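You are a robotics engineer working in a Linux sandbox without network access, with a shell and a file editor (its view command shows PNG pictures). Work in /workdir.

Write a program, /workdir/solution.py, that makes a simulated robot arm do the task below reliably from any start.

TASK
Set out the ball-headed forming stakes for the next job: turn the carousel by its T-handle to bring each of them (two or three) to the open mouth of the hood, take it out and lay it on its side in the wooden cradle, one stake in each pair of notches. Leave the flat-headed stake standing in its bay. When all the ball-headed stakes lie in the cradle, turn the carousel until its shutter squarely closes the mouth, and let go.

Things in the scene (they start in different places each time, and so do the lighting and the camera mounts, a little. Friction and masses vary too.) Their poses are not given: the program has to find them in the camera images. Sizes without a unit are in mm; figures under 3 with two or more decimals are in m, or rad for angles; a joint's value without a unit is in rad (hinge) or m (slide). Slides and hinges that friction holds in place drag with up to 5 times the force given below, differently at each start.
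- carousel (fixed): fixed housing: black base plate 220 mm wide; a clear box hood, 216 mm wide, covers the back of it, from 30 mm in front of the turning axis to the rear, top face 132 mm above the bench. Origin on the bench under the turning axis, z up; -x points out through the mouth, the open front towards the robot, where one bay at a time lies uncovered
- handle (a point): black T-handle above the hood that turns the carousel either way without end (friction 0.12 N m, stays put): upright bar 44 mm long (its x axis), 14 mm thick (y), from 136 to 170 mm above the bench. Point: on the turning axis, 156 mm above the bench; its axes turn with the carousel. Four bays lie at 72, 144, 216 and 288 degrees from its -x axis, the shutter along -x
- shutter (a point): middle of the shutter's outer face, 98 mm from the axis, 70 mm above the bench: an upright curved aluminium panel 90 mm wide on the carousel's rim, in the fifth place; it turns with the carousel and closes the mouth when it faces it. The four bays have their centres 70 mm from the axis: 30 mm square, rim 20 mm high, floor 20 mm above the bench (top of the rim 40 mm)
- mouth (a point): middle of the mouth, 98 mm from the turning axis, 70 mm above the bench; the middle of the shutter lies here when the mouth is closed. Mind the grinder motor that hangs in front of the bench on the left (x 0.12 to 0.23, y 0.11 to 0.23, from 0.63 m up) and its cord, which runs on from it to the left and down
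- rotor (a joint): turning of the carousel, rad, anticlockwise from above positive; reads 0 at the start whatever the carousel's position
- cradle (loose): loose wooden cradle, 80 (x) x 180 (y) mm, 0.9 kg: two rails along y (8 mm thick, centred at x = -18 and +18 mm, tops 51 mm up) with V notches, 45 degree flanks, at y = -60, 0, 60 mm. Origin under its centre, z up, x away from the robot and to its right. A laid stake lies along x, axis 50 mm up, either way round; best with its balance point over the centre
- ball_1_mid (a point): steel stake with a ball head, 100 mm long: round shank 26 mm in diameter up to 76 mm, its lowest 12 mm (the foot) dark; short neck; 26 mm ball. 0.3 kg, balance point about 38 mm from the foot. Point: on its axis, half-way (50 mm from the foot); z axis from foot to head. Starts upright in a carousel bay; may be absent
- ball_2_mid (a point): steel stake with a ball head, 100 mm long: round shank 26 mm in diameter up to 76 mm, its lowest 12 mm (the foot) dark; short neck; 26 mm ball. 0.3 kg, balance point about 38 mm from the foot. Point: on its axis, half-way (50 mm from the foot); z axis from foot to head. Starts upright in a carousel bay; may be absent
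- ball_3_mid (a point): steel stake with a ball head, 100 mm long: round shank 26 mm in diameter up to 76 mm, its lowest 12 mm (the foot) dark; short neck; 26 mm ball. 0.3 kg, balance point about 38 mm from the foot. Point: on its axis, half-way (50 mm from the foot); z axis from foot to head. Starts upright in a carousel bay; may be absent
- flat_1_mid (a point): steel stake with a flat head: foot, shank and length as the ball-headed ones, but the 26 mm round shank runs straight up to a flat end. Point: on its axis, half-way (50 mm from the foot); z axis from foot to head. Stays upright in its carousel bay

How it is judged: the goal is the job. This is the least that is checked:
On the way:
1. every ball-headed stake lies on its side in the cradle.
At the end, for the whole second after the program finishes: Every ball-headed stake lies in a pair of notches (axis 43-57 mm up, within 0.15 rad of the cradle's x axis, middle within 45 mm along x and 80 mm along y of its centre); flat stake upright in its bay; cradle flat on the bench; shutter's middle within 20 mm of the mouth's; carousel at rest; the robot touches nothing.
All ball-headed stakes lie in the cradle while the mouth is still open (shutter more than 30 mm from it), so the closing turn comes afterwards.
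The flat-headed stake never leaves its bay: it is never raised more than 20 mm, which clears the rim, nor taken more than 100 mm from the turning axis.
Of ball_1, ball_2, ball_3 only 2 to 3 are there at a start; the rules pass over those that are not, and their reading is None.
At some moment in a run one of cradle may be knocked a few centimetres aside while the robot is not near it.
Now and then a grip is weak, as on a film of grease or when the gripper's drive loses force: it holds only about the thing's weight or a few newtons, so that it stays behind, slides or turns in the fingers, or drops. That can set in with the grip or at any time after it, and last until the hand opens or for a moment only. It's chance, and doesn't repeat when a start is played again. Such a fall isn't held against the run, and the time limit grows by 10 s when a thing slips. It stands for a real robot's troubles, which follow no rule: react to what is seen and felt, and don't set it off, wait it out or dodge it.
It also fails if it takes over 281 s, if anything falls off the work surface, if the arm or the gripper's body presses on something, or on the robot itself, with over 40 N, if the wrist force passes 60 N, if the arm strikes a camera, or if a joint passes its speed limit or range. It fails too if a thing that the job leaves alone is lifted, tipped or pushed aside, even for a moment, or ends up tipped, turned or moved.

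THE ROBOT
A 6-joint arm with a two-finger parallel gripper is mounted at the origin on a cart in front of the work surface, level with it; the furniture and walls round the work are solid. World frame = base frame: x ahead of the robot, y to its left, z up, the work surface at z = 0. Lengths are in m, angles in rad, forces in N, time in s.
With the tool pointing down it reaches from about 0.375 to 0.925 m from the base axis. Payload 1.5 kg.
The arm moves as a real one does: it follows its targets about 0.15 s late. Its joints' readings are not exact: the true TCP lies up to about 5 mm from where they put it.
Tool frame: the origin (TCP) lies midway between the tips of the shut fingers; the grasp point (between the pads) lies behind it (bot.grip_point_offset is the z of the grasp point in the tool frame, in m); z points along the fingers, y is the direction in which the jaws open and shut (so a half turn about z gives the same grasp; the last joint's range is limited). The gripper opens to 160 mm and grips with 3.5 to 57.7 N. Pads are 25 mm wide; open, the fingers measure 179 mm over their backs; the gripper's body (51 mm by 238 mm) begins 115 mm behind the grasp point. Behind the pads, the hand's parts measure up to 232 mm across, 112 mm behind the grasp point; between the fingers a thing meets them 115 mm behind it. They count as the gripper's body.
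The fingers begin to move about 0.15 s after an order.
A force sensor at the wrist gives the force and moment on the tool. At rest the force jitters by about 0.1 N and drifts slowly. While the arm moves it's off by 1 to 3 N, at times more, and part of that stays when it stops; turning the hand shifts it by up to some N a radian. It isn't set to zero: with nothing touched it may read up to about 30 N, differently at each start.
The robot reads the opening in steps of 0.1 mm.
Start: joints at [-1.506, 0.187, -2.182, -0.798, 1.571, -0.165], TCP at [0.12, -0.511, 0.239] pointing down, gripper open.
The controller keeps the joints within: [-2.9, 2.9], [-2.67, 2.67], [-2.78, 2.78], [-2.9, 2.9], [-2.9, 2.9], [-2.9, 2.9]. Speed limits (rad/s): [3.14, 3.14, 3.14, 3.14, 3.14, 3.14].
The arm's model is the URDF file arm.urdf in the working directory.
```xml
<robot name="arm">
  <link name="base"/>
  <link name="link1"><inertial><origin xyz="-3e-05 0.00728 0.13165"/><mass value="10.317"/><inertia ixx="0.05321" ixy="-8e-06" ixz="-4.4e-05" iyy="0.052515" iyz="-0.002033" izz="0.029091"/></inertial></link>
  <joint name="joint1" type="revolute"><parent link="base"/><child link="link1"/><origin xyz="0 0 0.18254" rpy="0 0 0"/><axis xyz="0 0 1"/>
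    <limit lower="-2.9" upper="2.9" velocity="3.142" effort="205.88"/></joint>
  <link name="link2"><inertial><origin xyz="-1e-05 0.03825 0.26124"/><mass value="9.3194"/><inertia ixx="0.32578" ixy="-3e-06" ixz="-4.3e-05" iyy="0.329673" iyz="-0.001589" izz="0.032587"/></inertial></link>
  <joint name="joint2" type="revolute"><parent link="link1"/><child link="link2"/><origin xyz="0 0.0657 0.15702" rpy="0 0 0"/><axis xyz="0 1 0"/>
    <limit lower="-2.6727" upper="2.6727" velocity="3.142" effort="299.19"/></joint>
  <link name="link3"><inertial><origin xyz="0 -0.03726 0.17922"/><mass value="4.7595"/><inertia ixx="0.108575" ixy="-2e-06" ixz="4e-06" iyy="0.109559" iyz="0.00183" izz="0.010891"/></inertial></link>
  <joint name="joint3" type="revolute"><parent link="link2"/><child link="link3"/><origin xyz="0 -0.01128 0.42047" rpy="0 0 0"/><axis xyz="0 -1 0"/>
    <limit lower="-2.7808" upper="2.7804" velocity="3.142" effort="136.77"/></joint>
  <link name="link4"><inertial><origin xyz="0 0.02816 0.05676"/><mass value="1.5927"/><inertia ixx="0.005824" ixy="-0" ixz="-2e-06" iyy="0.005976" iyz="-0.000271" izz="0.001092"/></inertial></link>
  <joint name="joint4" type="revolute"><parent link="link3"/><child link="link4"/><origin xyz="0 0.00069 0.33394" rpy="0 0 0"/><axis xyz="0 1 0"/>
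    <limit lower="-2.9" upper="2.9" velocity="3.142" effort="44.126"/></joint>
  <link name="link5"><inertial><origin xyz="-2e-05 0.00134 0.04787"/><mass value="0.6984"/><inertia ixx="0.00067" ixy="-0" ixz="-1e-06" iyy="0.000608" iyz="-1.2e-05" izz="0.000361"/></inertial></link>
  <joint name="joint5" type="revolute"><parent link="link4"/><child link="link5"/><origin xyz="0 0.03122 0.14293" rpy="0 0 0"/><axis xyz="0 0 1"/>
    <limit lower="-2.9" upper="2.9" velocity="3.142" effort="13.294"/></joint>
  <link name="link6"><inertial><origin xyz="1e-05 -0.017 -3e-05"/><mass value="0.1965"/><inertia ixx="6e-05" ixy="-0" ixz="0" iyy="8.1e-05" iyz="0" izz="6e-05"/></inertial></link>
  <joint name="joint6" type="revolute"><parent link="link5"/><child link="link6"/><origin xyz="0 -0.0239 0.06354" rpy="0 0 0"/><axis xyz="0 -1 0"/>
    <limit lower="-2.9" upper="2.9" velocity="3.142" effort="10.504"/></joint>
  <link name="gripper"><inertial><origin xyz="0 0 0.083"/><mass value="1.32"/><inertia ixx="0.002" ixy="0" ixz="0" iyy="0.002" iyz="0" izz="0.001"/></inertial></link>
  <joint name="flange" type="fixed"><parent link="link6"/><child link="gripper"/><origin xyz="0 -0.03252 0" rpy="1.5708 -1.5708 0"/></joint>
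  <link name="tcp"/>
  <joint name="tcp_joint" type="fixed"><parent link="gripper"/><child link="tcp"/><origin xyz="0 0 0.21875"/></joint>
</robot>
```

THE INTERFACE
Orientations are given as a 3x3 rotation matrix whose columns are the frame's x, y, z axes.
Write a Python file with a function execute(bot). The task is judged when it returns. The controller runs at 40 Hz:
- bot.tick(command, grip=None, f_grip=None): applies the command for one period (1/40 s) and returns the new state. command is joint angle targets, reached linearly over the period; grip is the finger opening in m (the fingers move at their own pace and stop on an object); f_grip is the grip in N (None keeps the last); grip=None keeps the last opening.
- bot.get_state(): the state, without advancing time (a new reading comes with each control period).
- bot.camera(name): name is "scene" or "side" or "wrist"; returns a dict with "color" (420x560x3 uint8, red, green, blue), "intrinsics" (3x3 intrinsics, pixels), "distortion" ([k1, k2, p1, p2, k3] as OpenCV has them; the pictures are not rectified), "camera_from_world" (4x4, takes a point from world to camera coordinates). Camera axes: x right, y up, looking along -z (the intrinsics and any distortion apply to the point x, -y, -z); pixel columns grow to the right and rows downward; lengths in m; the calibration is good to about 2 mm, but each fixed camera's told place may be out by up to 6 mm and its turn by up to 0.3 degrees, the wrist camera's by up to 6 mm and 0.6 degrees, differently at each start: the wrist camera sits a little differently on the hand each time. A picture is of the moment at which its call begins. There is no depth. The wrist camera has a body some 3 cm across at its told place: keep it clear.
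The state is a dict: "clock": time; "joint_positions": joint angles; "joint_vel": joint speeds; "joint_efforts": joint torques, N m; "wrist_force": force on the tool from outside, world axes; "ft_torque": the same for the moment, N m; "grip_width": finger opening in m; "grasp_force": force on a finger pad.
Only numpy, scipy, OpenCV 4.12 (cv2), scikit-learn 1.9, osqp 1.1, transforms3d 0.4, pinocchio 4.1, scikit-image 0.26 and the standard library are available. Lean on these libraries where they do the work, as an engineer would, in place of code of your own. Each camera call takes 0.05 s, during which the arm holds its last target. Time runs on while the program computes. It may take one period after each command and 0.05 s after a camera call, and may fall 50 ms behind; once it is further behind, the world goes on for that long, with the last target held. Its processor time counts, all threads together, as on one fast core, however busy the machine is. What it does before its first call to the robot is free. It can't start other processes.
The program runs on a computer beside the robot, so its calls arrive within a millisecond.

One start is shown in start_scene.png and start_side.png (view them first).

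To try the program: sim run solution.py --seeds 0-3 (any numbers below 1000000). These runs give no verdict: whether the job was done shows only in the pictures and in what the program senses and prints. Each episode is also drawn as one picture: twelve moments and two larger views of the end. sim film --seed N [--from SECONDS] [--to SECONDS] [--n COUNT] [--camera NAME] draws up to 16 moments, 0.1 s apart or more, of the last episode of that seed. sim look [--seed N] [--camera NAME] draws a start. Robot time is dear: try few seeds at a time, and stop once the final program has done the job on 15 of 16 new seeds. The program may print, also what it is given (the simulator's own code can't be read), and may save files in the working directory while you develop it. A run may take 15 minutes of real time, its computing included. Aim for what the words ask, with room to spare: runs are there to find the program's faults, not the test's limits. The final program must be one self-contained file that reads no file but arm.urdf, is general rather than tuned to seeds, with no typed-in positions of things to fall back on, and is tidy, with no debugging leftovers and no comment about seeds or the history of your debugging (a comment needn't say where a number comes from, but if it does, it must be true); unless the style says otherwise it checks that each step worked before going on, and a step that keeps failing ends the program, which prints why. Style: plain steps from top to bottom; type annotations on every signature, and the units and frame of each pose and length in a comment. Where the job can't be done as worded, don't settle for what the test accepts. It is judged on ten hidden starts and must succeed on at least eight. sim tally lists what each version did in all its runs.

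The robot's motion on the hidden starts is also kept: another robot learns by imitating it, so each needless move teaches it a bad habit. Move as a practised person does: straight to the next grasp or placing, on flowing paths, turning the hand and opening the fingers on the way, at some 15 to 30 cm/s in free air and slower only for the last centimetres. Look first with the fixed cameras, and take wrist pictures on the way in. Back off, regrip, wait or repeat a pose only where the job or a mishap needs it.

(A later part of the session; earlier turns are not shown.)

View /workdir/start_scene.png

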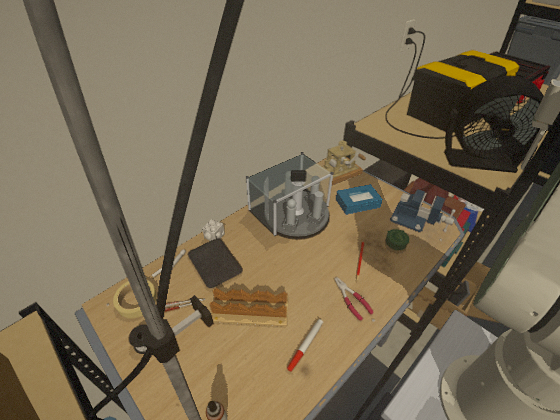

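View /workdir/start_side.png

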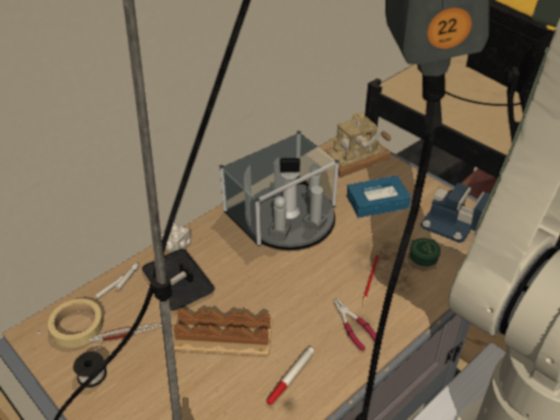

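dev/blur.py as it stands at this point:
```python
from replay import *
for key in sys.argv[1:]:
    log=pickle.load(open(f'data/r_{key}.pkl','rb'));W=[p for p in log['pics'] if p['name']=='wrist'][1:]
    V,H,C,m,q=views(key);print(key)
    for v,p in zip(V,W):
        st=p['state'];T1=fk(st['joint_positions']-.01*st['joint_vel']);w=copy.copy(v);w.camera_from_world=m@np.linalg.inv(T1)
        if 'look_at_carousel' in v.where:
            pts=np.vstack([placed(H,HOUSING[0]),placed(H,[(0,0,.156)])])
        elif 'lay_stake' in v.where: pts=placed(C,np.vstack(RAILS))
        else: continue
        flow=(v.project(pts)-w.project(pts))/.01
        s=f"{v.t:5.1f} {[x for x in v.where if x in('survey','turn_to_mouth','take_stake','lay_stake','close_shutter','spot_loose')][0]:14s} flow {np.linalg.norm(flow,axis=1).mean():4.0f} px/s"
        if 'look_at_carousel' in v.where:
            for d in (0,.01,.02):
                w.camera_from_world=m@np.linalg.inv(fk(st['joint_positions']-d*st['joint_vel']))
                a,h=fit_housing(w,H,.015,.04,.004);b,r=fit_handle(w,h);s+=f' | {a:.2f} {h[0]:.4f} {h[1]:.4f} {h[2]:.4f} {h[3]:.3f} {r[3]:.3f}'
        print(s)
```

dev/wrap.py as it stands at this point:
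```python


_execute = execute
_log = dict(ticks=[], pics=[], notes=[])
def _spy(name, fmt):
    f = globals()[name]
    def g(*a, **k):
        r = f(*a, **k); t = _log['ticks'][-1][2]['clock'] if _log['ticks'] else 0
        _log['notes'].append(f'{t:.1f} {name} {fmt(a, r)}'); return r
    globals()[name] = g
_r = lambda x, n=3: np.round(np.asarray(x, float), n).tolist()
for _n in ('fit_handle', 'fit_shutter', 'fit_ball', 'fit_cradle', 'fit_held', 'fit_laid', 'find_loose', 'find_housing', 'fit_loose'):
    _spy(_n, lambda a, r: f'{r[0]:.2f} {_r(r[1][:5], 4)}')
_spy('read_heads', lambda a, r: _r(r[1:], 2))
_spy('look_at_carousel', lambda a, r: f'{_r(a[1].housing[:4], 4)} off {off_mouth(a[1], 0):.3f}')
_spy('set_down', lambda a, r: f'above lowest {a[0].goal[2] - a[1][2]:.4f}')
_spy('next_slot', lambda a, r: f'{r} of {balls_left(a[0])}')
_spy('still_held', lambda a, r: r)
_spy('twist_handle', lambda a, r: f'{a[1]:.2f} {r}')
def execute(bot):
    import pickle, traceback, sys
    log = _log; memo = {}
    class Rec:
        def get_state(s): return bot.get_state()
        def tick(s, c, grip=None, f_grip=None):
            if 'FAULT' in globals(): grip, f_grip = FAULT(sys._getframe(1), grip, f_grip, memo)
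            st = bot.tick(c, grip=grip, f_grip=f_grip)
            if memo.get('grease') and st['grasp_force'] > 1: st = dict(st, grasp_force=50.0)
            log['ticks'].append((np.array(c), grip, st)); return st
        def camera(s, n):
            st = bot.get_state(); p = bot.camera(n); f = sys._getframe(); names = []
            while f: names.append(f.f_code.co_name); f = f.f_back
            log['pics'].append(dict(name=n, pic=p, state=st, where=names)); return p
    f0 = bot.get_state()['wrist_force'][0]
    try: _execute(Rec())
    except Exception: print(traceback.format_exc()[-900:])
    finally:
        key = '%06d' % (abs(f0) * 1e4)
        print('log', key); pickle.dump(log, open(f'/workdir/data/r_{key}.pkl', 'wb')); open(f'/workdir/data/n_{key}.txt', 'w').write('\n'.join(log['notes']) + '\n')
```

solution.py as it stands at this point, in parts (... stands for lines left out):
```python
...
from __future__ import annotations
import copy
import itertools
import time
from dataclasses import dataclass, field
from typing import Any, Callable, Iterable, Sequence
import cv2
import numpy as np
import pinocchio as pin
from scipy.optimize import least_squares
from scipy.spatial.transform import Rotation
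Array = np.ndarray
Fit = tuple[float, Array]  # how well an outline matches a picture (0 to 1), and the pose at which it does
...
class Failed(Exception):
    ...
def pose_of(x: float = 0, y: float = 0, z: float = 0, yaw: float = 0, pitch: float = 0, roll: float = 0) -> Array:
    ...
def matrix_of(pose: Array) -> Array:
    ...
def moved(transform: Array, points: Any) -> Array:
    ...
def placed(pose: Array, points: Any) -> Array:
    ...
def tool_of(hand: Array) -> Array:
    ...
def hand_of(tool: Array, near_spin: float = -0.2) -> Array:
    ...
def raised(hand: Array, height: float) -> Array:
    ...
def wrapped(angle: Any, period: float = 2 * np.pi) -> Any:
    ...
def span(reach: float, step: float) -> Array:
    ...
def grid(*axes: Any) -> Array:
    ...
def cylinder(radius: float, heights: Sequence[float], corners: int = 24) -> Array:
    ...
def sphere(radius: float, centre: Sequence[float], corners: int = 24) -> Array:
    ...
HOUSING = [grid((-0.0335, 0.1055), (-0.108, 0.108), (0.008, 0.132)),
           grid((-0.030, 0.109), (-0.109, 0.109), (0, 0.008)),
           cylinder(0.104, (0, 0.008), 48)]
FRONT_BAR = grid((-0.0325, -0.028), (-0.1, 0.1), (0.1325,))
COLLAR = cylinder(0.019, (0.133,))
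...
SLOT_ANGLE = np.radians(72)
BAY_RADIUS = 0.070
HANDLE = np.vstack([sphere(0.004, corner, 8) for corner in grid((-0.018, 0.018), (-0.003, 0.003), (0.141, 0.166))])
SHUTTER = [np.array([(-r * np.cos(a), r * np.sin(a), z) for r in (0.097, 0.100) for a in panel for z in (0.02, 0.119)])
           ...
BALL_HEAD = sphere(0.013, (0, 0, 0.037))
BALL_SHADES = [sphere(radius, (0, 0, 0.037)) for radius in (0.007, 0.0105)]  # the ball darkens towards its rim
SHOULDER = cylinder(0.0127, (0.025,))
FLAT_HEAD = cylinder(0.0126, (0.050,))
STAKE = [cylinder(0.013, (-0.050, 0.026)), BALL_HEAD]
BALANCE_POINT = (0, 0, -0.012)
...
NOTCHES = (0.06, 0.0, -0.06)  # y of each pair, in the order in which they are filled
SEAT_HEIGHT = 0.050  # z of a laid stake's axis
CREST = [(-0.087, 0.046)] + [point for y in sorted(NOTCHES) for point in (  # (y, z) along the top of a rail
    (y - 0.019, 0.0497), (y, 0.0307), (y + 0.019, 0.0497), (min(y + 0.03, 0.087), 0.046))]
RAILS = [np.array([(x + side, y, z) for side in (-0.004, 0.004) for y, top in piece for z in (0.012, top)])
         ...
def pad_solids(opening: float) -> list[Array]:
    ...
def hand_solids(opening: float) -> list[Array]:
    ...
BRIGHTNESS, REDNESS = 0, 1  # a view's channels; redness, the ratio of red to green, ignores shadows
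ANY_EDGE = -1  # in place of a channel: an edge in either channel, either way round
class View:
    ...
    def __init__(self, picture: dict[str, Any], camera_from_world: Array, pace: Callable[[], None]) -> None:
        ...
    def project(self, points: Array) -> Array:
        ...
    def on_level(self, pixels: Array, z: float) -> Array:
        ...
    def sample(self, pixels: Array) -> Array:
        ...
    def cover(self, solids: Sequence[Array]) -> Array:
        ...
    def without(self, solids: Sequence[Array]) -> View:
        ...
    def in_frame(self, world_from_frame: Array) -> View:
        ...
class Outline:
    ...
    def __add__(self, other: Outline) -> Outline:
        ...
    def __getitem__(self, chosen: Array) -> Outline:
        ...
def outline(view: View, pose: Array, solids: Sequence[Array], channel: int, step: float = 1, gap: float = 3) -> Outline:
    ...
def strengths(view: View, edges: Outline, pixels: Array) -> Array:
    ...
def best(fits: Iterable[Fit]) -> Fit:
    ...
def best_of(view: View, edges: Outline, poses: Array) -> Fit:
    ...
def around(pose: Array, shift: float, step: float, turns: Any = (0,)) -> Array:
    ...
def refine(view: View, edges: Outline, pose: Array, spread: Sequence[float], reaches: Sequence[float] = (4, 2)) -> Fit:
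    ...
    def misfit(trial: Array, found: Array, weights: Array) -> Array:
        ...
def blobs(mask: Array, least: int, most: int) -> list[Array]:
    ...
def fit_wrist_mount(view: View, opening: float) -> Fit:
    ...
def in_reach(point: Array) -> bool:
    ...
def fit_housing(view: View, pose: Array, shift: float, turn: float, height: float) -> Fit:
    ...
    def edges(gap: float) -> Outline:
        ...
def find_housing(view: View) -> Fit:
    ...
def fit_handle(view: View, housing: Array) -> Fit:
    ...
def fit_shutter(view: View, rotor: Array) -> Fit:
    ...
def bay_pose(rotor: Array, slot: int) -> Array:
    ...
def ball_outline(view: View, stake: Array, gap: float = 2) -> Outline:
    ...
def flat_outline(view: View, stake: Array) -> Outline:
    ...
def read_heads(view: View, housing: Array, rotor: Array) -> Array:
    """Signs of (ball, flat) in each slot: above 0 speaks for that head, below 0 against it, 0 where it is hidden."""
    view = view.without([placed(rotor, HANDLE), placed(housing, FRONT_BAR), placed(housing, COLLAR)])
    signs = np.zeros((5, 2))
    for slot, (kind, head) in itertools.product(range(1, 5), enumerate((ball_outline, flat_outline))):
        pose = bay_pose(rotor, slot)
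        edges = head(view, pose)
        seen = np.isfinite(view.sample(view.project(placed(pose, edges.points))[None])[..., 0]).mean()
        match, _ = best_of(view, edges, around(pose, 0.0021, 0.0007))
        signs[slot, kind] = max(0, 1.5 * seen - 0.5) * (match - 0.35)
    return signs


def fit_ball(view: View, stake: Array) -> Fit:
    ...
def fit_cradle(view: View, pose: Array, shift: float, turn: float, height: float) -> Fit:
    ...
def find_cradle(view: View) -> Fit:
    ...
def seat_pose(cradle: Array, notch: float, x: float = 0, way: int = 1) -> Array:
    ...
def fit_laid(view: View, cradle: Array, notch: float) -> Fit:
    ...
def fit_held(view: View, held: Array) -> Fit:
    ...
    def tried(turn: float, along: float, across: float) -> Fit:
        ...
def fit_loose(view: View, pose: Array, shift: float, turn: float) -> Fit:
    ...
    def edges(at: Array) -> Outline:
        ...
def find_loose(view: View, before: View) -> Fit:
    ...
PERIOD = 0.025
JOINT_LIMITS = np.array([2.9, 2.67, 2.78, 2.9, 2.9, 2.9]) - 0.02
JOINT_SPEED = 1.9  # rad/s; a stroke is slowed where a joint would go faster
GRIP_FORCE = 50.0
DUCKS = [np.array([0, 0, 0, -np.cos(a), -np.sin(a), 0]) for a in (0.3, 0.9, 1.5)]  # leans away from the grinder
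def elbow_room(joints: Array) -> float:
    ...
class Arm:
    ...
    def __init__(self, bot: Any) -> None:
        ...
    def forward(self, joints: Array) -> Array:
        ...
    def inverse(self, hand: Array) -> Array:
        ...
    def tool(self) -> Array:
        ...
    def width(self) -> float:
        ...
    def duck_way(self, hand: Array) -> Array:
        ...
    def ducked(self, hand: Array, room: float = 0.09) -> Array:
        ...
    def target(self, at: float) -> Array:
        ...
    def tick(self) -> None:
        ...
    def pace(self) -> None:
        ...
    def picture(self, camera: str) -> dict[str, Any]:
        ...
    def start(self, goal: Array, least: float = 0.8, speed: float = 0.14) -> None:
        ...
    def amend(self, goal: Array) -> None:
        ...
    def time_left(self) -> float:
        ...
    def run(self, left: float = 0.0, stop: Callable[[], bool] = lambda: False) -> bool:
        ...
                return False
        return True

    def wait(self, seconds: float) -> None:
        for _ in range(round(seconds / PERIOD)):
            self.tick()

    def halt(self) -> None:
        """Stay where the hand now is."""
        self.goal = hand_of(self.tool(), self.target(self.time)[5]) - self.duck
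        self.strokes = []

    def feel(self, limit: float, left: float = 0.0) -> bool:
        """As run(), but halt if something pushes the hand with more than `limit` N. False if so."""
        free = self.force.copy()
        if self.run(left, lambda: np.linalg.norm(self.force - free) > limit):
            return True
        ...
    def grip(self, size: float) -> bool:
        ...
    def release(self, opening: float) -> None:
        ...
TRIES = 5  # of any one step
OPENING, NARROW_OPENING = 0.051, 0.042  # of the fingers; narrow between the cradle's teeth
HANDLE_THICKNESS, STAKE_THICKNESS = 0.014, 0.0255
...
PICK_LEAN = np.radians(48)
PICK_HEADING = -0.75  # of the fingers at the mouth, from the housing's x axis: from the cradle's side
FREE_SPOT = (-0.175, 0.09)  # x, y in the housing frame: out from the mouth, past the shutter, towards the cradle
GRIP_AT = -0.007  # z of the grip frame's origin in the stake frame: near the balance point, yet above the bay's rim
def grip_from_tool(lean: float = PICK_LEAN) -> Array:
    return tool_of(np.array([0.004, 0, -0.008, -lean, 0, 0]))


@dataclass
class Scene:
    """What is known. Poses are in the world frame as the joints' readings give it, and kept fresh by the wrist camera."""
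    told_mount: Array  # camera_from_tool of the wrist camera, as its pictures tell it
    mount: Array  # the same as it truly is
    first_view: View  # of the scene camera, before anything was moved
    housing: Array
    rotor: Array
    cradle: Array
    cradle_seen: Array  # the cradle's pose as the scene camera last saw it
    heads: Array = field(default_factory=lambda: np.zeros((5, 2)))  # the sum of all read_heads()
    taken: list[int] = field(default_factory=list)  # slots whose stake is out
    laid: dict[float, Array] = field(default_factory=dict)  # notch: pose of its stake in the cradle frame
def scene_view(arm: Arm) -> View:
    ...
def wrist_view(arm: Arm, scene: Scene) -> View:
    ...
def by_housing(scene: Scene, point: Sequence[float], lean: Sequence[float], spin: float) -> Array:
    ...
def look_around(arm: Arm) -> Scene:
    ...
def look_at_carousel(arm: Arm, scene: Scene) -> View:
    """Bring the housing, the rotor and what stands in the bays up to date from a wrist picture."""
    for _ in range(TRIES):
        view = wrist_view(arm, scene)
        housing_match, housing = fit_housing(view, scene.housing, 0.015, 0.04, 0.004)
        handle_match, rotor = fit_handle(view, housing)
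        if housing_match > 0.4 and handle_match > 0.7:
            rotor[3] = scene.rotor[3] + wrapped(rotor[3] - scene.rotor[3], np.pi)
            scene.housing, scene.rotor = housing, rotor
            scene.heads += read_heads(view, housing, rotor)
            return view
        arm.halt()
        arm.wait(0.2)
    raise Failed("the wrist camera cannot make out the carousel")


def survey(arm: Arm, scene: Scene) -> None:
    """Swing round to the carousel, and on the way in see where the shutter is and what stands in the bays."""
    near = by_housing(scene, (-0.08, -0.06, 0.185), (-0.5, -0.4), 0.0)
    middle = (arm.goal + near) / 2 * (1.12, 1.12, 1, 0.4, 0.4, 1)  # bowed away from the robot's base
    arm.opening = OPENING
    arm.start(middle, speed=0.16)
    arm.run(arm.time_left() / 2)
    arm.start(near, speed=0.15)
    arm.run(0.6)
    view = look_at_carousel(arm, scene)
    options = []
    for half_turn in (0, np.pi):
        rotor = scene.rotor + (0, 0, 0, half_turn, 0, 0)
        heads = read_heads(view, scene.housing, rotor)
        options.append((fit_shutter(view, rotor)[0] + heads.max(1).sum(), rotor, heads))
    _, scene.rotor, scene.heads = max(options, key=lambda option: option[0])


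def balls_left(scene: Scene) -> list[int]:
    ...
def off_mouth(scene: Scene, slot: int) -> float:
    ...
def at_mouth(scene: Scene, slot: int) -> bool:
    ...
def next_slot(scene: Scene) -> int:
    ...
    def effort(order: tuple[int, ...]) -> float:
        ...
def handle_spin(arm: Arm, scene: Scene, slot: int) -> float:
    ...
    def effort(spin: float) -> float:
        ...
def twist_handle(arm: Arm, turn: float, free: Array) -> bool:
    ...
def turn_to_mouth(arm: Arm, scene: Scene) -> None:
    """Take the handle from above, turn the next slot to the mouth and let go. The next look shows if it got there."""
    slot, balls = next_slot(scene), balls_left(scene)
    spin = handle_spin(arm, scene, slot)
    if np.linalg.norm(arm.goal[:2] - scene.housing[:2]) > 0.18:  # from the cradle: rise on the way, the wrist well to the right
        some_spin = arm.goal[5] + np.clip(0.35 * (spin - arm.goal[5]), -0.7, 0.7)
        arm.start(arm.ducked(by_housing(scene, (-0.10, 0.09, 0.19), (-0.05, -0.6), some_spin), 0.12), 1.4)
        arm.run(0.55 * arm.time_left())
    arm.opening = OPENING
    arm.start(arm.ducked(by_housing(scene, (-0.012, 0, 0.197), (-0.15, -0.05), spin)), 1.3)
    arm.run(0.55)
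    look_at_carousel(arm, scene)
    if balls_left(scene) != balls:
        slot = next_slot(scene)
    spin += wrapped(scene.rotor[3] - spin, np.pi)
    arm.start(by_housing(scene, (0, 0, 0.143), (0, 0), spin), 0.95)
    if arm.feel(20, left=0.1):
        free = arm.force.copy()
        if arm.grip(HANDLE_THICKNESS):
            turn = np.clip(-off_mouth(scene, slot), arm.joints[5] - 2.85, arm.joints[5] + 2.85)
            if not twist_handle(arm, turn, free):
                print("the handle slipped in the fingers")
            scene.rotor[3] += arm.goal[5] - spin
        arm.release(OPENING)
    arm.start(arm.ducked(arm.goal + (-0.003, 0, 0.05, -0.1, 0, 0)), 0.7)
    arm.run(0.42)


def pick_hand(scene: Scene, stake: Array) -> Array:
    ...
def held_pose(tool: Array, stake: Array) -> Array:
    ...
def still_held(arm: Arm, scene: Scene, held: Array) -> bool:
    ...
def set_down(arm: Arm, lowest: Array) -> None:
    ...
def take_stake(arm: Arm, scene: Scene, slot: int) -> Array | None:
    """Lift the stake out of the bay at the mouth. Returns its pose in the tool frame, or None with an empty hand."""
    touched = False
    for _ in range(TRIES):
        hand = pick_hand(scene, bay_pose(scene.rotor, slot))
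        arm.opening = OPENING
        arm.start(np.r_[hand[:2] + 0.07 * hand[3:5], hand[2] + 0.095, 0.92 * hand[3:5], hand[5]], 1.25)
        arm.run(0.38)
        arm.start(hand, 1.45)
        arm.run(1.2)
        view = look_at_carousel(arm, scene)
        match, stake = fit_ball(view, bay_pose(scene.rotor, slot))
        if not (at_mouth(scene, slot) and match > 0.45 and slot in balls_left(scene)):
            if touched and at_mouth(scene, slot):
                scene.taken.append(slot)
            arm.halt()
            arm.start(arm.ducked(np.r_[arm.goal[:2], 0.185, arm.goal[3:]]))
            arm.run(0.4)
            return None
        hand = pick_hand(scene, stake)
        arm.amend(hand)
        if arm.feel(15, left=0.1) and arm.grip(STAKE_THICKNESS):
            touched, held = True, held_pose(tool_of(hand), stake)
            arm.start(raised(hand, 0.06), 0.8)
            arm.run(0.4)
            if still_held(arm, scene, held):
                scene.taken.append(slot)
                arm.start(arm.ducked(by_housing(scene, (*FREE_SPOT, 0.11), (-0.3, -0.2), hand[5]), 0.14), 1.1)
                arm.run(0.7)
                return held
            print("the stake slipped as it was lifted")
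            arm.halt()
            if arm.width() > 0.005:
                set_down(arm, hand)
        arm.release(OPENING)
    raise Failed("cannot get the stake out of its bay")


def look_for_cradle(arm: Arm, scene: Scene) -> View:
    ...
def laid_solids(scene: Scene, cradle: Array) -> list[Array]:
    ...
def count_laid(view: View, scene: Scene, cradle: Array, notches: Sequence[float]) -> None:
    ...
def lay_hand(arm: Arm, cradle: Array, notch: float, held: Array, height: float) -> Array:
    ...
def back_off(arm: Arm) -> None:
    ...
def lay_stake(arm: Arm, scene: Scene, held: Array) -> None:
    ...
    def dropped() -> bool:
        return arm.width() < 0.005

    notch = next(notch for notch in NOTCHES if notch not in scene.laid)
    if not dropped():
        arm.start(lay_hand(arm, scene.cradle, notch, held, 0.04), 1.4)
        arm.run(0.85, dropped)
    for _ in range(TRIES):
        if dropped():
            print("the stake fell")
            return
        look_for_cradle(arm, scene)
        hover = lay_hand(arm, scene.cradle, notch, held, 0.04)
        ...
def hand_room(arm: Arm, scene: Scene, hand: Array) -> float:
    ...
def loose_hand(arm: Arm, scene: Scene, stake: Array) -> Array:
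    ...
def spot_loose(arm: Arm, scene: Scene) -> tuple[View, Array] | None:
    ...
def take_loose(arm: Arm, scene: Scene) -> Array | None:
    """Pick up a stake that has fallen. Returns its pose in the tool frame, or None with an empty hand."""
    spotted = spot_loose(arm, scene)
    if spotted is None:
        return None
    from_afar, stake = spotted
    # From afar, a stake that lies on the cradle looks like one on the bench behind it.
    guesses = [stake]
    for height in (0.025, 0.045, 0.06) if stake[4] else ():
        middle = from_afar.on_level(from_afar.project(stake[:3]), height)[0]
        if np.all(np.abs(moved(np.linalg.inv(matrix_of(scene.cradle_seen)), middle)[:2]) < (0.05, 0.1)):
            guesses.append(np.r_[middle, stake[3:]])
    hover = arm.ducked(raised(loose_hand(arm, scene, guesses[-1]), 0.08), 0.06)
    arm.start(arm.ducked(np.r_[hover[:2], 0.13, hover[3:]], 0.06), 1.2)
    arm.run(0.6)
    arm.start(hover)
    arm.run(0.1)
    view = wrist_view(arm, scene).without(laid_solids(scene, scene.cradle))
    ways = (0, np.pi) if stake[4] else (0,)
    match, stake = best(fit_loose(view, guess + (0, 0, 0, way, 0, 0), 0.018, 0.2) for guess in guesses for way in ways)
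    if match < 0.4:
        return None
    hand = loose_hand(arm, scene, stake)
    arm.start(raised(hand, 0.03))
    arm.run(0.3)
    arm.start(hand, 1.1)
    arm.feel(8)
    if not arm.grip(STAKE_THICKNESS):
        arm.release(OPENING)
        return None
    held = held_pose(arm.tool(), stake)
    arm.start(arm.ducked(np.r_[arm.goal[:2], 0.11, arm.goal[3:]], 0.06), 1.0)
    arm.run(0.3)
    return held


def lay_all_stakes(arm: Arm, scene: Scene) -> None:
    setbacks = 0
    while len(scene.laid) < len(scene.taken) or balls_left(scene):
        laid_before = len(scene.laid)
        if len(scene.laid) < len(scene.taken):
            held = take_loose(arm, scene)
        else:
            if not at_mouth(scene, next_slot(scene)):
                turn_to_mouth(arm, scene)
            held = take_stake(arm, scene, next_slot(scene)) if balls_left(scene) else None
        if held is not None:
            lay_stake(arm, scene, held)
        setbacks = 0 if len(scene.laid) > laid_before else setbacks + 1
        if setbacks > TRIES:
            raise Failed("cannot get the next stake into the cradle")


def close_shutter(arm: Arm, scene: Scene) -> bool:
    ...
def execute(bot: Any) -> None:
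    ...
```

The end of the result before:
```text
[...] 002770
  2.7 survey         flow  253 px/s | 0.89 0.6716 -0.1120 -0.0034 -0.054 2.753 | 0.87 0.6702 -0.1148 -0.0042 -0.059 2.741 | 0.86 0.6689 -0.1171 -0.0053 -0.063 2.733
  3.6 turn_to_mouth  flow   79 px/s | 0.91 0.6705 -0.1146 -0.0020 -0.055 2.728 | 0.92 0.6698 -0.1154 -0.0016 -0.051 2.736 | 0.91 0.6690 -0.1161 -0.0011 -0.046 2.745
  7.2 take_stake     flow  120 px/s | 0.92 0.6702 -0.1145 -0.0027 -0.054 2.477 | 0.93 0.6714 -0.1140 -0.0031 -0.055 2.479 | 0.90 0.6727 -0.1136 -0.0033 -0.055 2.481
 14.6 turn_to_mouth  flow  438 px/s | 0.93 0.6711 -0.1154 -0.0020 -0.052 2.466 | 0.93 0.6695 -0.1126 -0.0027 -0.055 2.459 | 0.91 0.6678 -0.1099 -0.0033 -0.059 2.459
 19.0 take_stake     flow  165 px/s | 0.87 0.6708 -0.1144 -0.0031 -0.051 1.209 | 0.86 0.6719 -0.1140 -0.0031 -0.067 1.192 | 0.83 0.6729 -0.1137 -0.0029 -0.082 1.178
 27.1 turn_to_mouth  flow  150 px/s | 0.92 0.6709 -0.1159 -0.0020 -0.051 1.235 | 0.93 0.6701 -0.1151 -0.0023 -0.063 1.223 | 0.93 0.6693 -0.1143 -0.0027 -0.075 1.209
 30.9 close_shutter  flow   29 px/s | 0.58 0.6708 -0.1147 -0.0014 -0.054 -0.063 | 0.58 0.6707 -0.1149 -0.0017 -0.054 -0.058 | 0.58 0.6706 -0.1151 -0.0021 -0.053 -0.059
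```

```bash
cd /workdir && python dev/blur.py 029662 172135 141233 | grep lay_stake; python - <<'E'
import pickle
l=pickle.load(open('data/r_029662.pkl','rb'));print([(p['name'],p['pic']['intrinsics'][0,0],p['pic']['distortion']) for p in l['pics'][:2]])
E
```

```text
 18.9 lay_stake      flow  167 px/s
 21.0 lay_stake      flow   57 px/s
 30.8 lay_stake      flow  156 px/s
 32.9 lay_stake      flow   66 px/s
 42.7 lay_stake      flow  142 px/s
 44.5 lay_stake      flow   83 px/s
 12.0 lay_stake      flow  192 px/s
 14.1 lay_stake      flow   56 px/s
 24.7 lay_stake      flow  158 px/s
 26.5 lay_stake      flow   66 px/s
 36.2 lay_stake      flow  153 px/s
 38.0 lay_stake      flow   82 px/s
 12.6 lay_stake      flow  154 px/s
 14.7 lay_stake      flow   61 px/s
 26.2 lay_stake      flow  146 px/s
 28.2 lay_stake      flow   65 px/s
[('scene', np.float64(320.67426936523685), array([-0.06103948,  0.        ,  0.        ,  0.        ,  0.        ])), ('wrist', np.float64(297.7541643275625), array([0.00965245, 0.        , 0.        , 0.        , 0.        ]))]
```

```bash
cd /workdir && python - <<'E'
s=open('solution.py').read()
def rep(a,b):
    global s
    assert s.count(a)==1,a
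    s=s.replace(a,b)
rep('''    def halt(self) -> None:
        """Stay where the hand now is."""
        self.goal = hand_of(self.tool(), self.target(self.time)[5]) - self.duck
        self.strokes = []
''','''    def brake(self) -> None:
        """Slow down along the path and drop the rest of it."""
        for share in np.linspace(0.9, 0.1, 9) if self.strokes else ():
            self.stride = share * PERIOD
            self.tick()
        self.goal, self.strokes = self.target(self.time) - self.duck, []

    def halt(self) -> None:
        """On a touch: take the command, which runs ahead, back to where the hand now is."""
        self.goal, self.strokes = self.target(self.time) - self.duck, []
        self.start(hand_of(self.tool(), self.goal[5]) - self.duck, 2 * PERIOD, speed=0.2)
''')
rep('''    """Signs of (ball, flat) in each slot: above 0 speaks for that head, below 0 against it, 0 where it is hidden."""
    view = view.without([placed(rotor, HANDLE), placed(housing, FRONT_BAR), placed(housing, COLLAR)])
    signs = np.zeros((5, 2))
''','''    """Signs of a (ball, flat) head in each bay and of the shutter in slot 0: above 0 for, below 0 against."""
    view = view.without([placed(rotor, HANDLE), placed(housing, FRONT_BAR), placed(housing, COLLAR)])
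    signs = np.zeros((5, 2))
    signs[0] = fit_shutter(view, rotor)[0]
''')
rep('''    heads: Array = field(default_factory=lambda: np.zeros((5, 2)))  # the sum of all read_heads()
''','''    heads: Array = field(default_factory=lambda: np.zeros((5, 2)))  # the sum of all read_heads()
    other_heads: Array = field(default_factory=lambda: np.zeros((5, 2)))  # the same, were the rotor half a turn on
''')
rep('''    """Bring the housing, the rotor and what stands in the bays up to date from a wrist picture."""
    for _ in range(TRIES):
        view = wrist_view(arm, scene)
        housing_match, housing = fit_housing(view, scene.housing, 0.015, 0.04, 0.004)
        handle_match, rotor = fit_handle(view, housing)
        if housing_match > 0.4 and handle_match > 0.7:
            rotor[3] = scene.rotor[3] + wrapped(rotor[3] - scene.rotor[3], np.pi)
            scene.housing, scene.rotor = housing, rotor
            scene.heads += read_heads(view, housing, rotor)
            return view
        arm.halt()
        arm.wait(0.2)
    raise Failed("the wrist camera cannot make out the carousel")
''','''    """Bring the housing, the rotor and what stands in the bays up to date from a wrist picture."""
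    for _ in range(TRIES):
        view = wrist_view(arm, scene)
        housing_match, housing = fit_housing(view, scene.housing, 0.015, 0.04, 0.004)
        handle_match, rotor = fit_handle(view, housing)
        if housing_match > 0.35 and handle_match > 0.7:
            break
        arm.brake()
        arm.wait(0.2)
    else:
        raise Failed("the wrist camera cannot make out the carousel")
    rotor[3] = scene.rotor[3] + wrapped(rotor[3] - scene.rotor[3], np.pi)
    scene.housing, scene.rotor = housing, rotor
    scene.heads += read_heads(view, housing, rotor)
    if not scene.taken:  # the handle looks the same after a half turn; the first stake taken settles it
        other = rotor + (0, 0, 0, np.pi, 0, 0)
        scene.other_heads += read_heads(view, housing, other)
        if scene.other_heads.max(1).sum() > scene.heads.max(1).sum():
            scene.rotor, scene.heads, scene.other_heads = other, scene.other_heads, scene.heads
    return view
''')
rep('''    arm.run(0.6)
    view = look_at_carousel(arm, scene)
    options = []
    for half_turn in (0, np.pi):
        rotor = scene.rotor + (0, 0, 0, half_turn, 0, 0)
        heads = read_heads(view, scene.housing, rotor)
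        options.append((fit_shutter(view, rotor)[0] + heads.max(1).sum(), rotor, heads))
    _, scene.rotor, scene.heads = max(options, key=lambda option: option[0])
''','''    arm.run(0.55)
    look_at_carousel(arm, scene)
''')
rep('''    """Take the handle from above, turn the next slot to the mouth and let go. The next look shows if it got there."""
    slot, balls = next_slot(scene), balls_left(scene)
    spin = handle_spin(arm, scene, slot)
    if np.linalg.norm(arm.goal[:2] - scene.housing[:2]) > 0.18:  # from the cradle: rise on the way, the wrist well to the right
        some_spin''','''    """Take the handle from above, turn the next slot to the mouth and let go. The next look shows if it got there."""
    slot, balls, yaw = next_slot(scene), balls_left(scene), scene.rotor[3]
    spin = handle_spin(arm, scene, slot)
    if np.linalg.norm(arm.goal[:2] - scene.housing[:2]) > 0.18:  # from the cradle: rise, the wrist well to the right
        some_spin''')
rep('''    arm.run(0.55)
    look_at_carousel(arm, scene)
    if balls_left(scene) != balls:
        slot = next_slot(scene)
    spin += wrapped(scene.rotor[3] - spin, np.pi)
    arm.start(by_housing(scene, (0, 0, 0.143), (0, 0), spin), 0.95)
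    if arm.feel(20, left=0.1):
''','''    arm.run(0.4)
    arm.start(by_housing(scene, (0, 0, 0.143), (0, 0), spin), 1.1)
    arm.run(0.75)
    look_at_carousel(arm, scene)
    if balls_left(scene) != balls or abs(scene.rotor[3] - yaw) > np.pi / 2:
        slot = next_slot(scene)
    spin += wrapped(scene.rotor[3] - spin, np.pi)
    arm.amend(by_housing(scene, (0, 0, 0.143), (0, 0), spin))
    if arm.feel(20, left=0.1):
''')
rep('''                scene.taken.append(slot)
            arm.halt()
''','''                scene.taken.append(slot)
            arm.brake()
''')
rep('''            arm.run(0.4)
            if still_held(arm, scene, held):
                scene.taken.append(slot)
                arm.start(arm.ducked(by_housing(scene, (*FREE_SPOT, 0.11), (-0.3, -0.2), hand[5]), 0.14), 1.1)
                arm.run(0.7)
                return held
            print("the stake slipped as it was lifted")
            arm.halt()
            if arm.width() > 0.005:
                set_down(arm, hand)
''','''            arm.run(0.35)
            arm.start(arm.ducked(by_housing(scene, (*FREE_SPOT, 0.11), (-0.3, -0.2), hand[5]), 0.14), 1.1)
            arm.run(0.97)
            if still_held(arm, scene, held):
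                scene.taken.append(slot)
                arm.run(0.7)
                return held
            print("the stake slipped as it was lifted")
            arm.brake()
            arm.start(np.r_[hand[:2], arm.goal[2], hand[3:]], 0.4)
            arm.run()
            if arm.width() > 0.005:
                set_down(arm, hand)
''')
rep('''            print("the stake fell")
            return
''','''            print("the stake fell")
            arm.brake()
            return
''')
rep('''        if len(scene.laid) < len(scene.taken):
            held = take_loose(arm, scene)
        else:
            if not at_mouth(scene, next_slot(scene)):
                turn_to_mouth(arm, scene)
            held = take_stake(arm, scene, next_slot(scene)) if balls_left(scene) else None
        if held is not None:
            lay_stake(arm, scene, held)
        setbacks = 0 if len(scene.laid) > laid_before else setbacks + 1
        if setbacks > TRIES:
''','''        if len(scene.laid) < len(scene.taken):
            held = take_loose(arm, scene)
        elif at_mouth(scene, next_slot(scene)):
            held = take_stake(arm, scene, next_slot(scene))
        else:
            turn_to_mouth(arm, scene)
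        if held is not None:
            lay_stake(arm, scene, held)
        steps = 0 if len(scene.laid) > laid_before else steps + 1
        if steps > 2 * TRIES:
''')
rep('''    setbacks = 0
''','''    steps = 0  # since the last stake was laid
''')
rep("        laid_before = len(scene.laid)\n","        laid_before, held = len(scene.laid), None\n")
open('solution.py','w').write(s)
E
sed -i "s/'fit_handle', 'fit_shutter',/'fit_handle',/" dev/wrap.py
python dev/dry.py 40
```

```text
  elbow   body    camera  wrist   j4z     limit   -qd     -speed  -q1     -duck   f-hood  f-handl f-shut f-stake bodyz 44.10937499999859
survey 
 [[ 0.1645  0.1703  0.241   0.2427  0.3819  0.338  -0.847  -0.3217  0.6796  0.      0.0568  0.0812  0.0652  0.074   0.2322]
 [ 0.1669  0.171   0.2414  0.2433  0.384   0.3832 -0.797  -0.3189  0.6881 -0.      0.0573  0.0818  0.0681  0.0753  0.2325]
 [ 0.1755  0.1748  0.2435  0.2467  0.3895  0.4311 -0.7498 -0.3162  0.7235 -0.      0.0603  0.0867  0.1468  0.0795  0.233 ]]
turn_to_mouth 
 [[ 0.0327  0.0232  0.0057  0.0535  0.3453  0.3355 -1.9017 -0.3329  0.0133 -0.0106  0.01    0.0125  0.0508  0.0296  0.0671]
 [ 0.0457  0.0314  0.0132  0.0558  0.3557  0.3828 -1.9007 -0.3282  0.0449 -0.      0.01    0.0125  0.0568  0.0296  0.0796]
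 [ 0.0572  0.0463  0.0227  0.0653  0.3674  0.4326 -1.7735 -0.3088  0.0952 -0.      0.01    0.0126  0.0797  0.0296  0.0947]]
take_stake 
 [[ 0.049   0.0298  0.1096  0.1081  0.1011  0.14   -1.9082 -0.2387 -0.0839  0.      0.0116  0.0138  0.0342  0.01    0.1187]
 [ 0.0566  0.0307  0.11    0.1089  0.1026  0.1847 -1.9035 -0.2384 -0.0683 -0.      0.0125  0.0143  0.0397  0.01    0.1187]
 [ 0.0701  0.0307  0.11    0.1089  0.1152  0.2999 -1.9001 -0.2376 -0.0065 -0.      0.0125  0.0149  0.0397  0.01    0.1187]]
lay_stake 
 [[ 0.0244  0.0448  0.0036  0.0408  0.223   0.0814 -2.3798 -0.3465 -0.0483 -0.0665  0.0405  0.1512  0.0677  0.1078  0.0609]
 [ 0.0322  0.0614  0.0115  0.0547  0.2249  0.1203 -2.3739 -0.3394 -0.0256 -0.0058  0.0417  0.184   0.08    0.1419  0.0677]
 [ 0.0517  0.0793  0.0265  0.0675  0.2357  0.1731 -2.0087 -0.3266  0.0152 -0.      0.0418  0.2212  0.085   0.1714  0.0815]]
execute 
 [[ 0.06    0.1148  0.1811  0.18    0.3936  0.5841 -1.2462 -0.131   0.3086  0.      0.0258  0.0176  0.0848  0.0429  0.2685]
 [ 0.0783  0.115   0.1817  0.18    0.4017  0.6563 -1.0416 -0.131   0.3185 -0.      0.0263  0.0177  0.085   0.0434  0.2708]
 [ 0.092   0.1155  0.1824  0.1807  0.4204  0.7484 -0.7094 -0.131   0.3414 -0.      0.0271  0.0179  0.0853  0.0442  0.2738]]
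```

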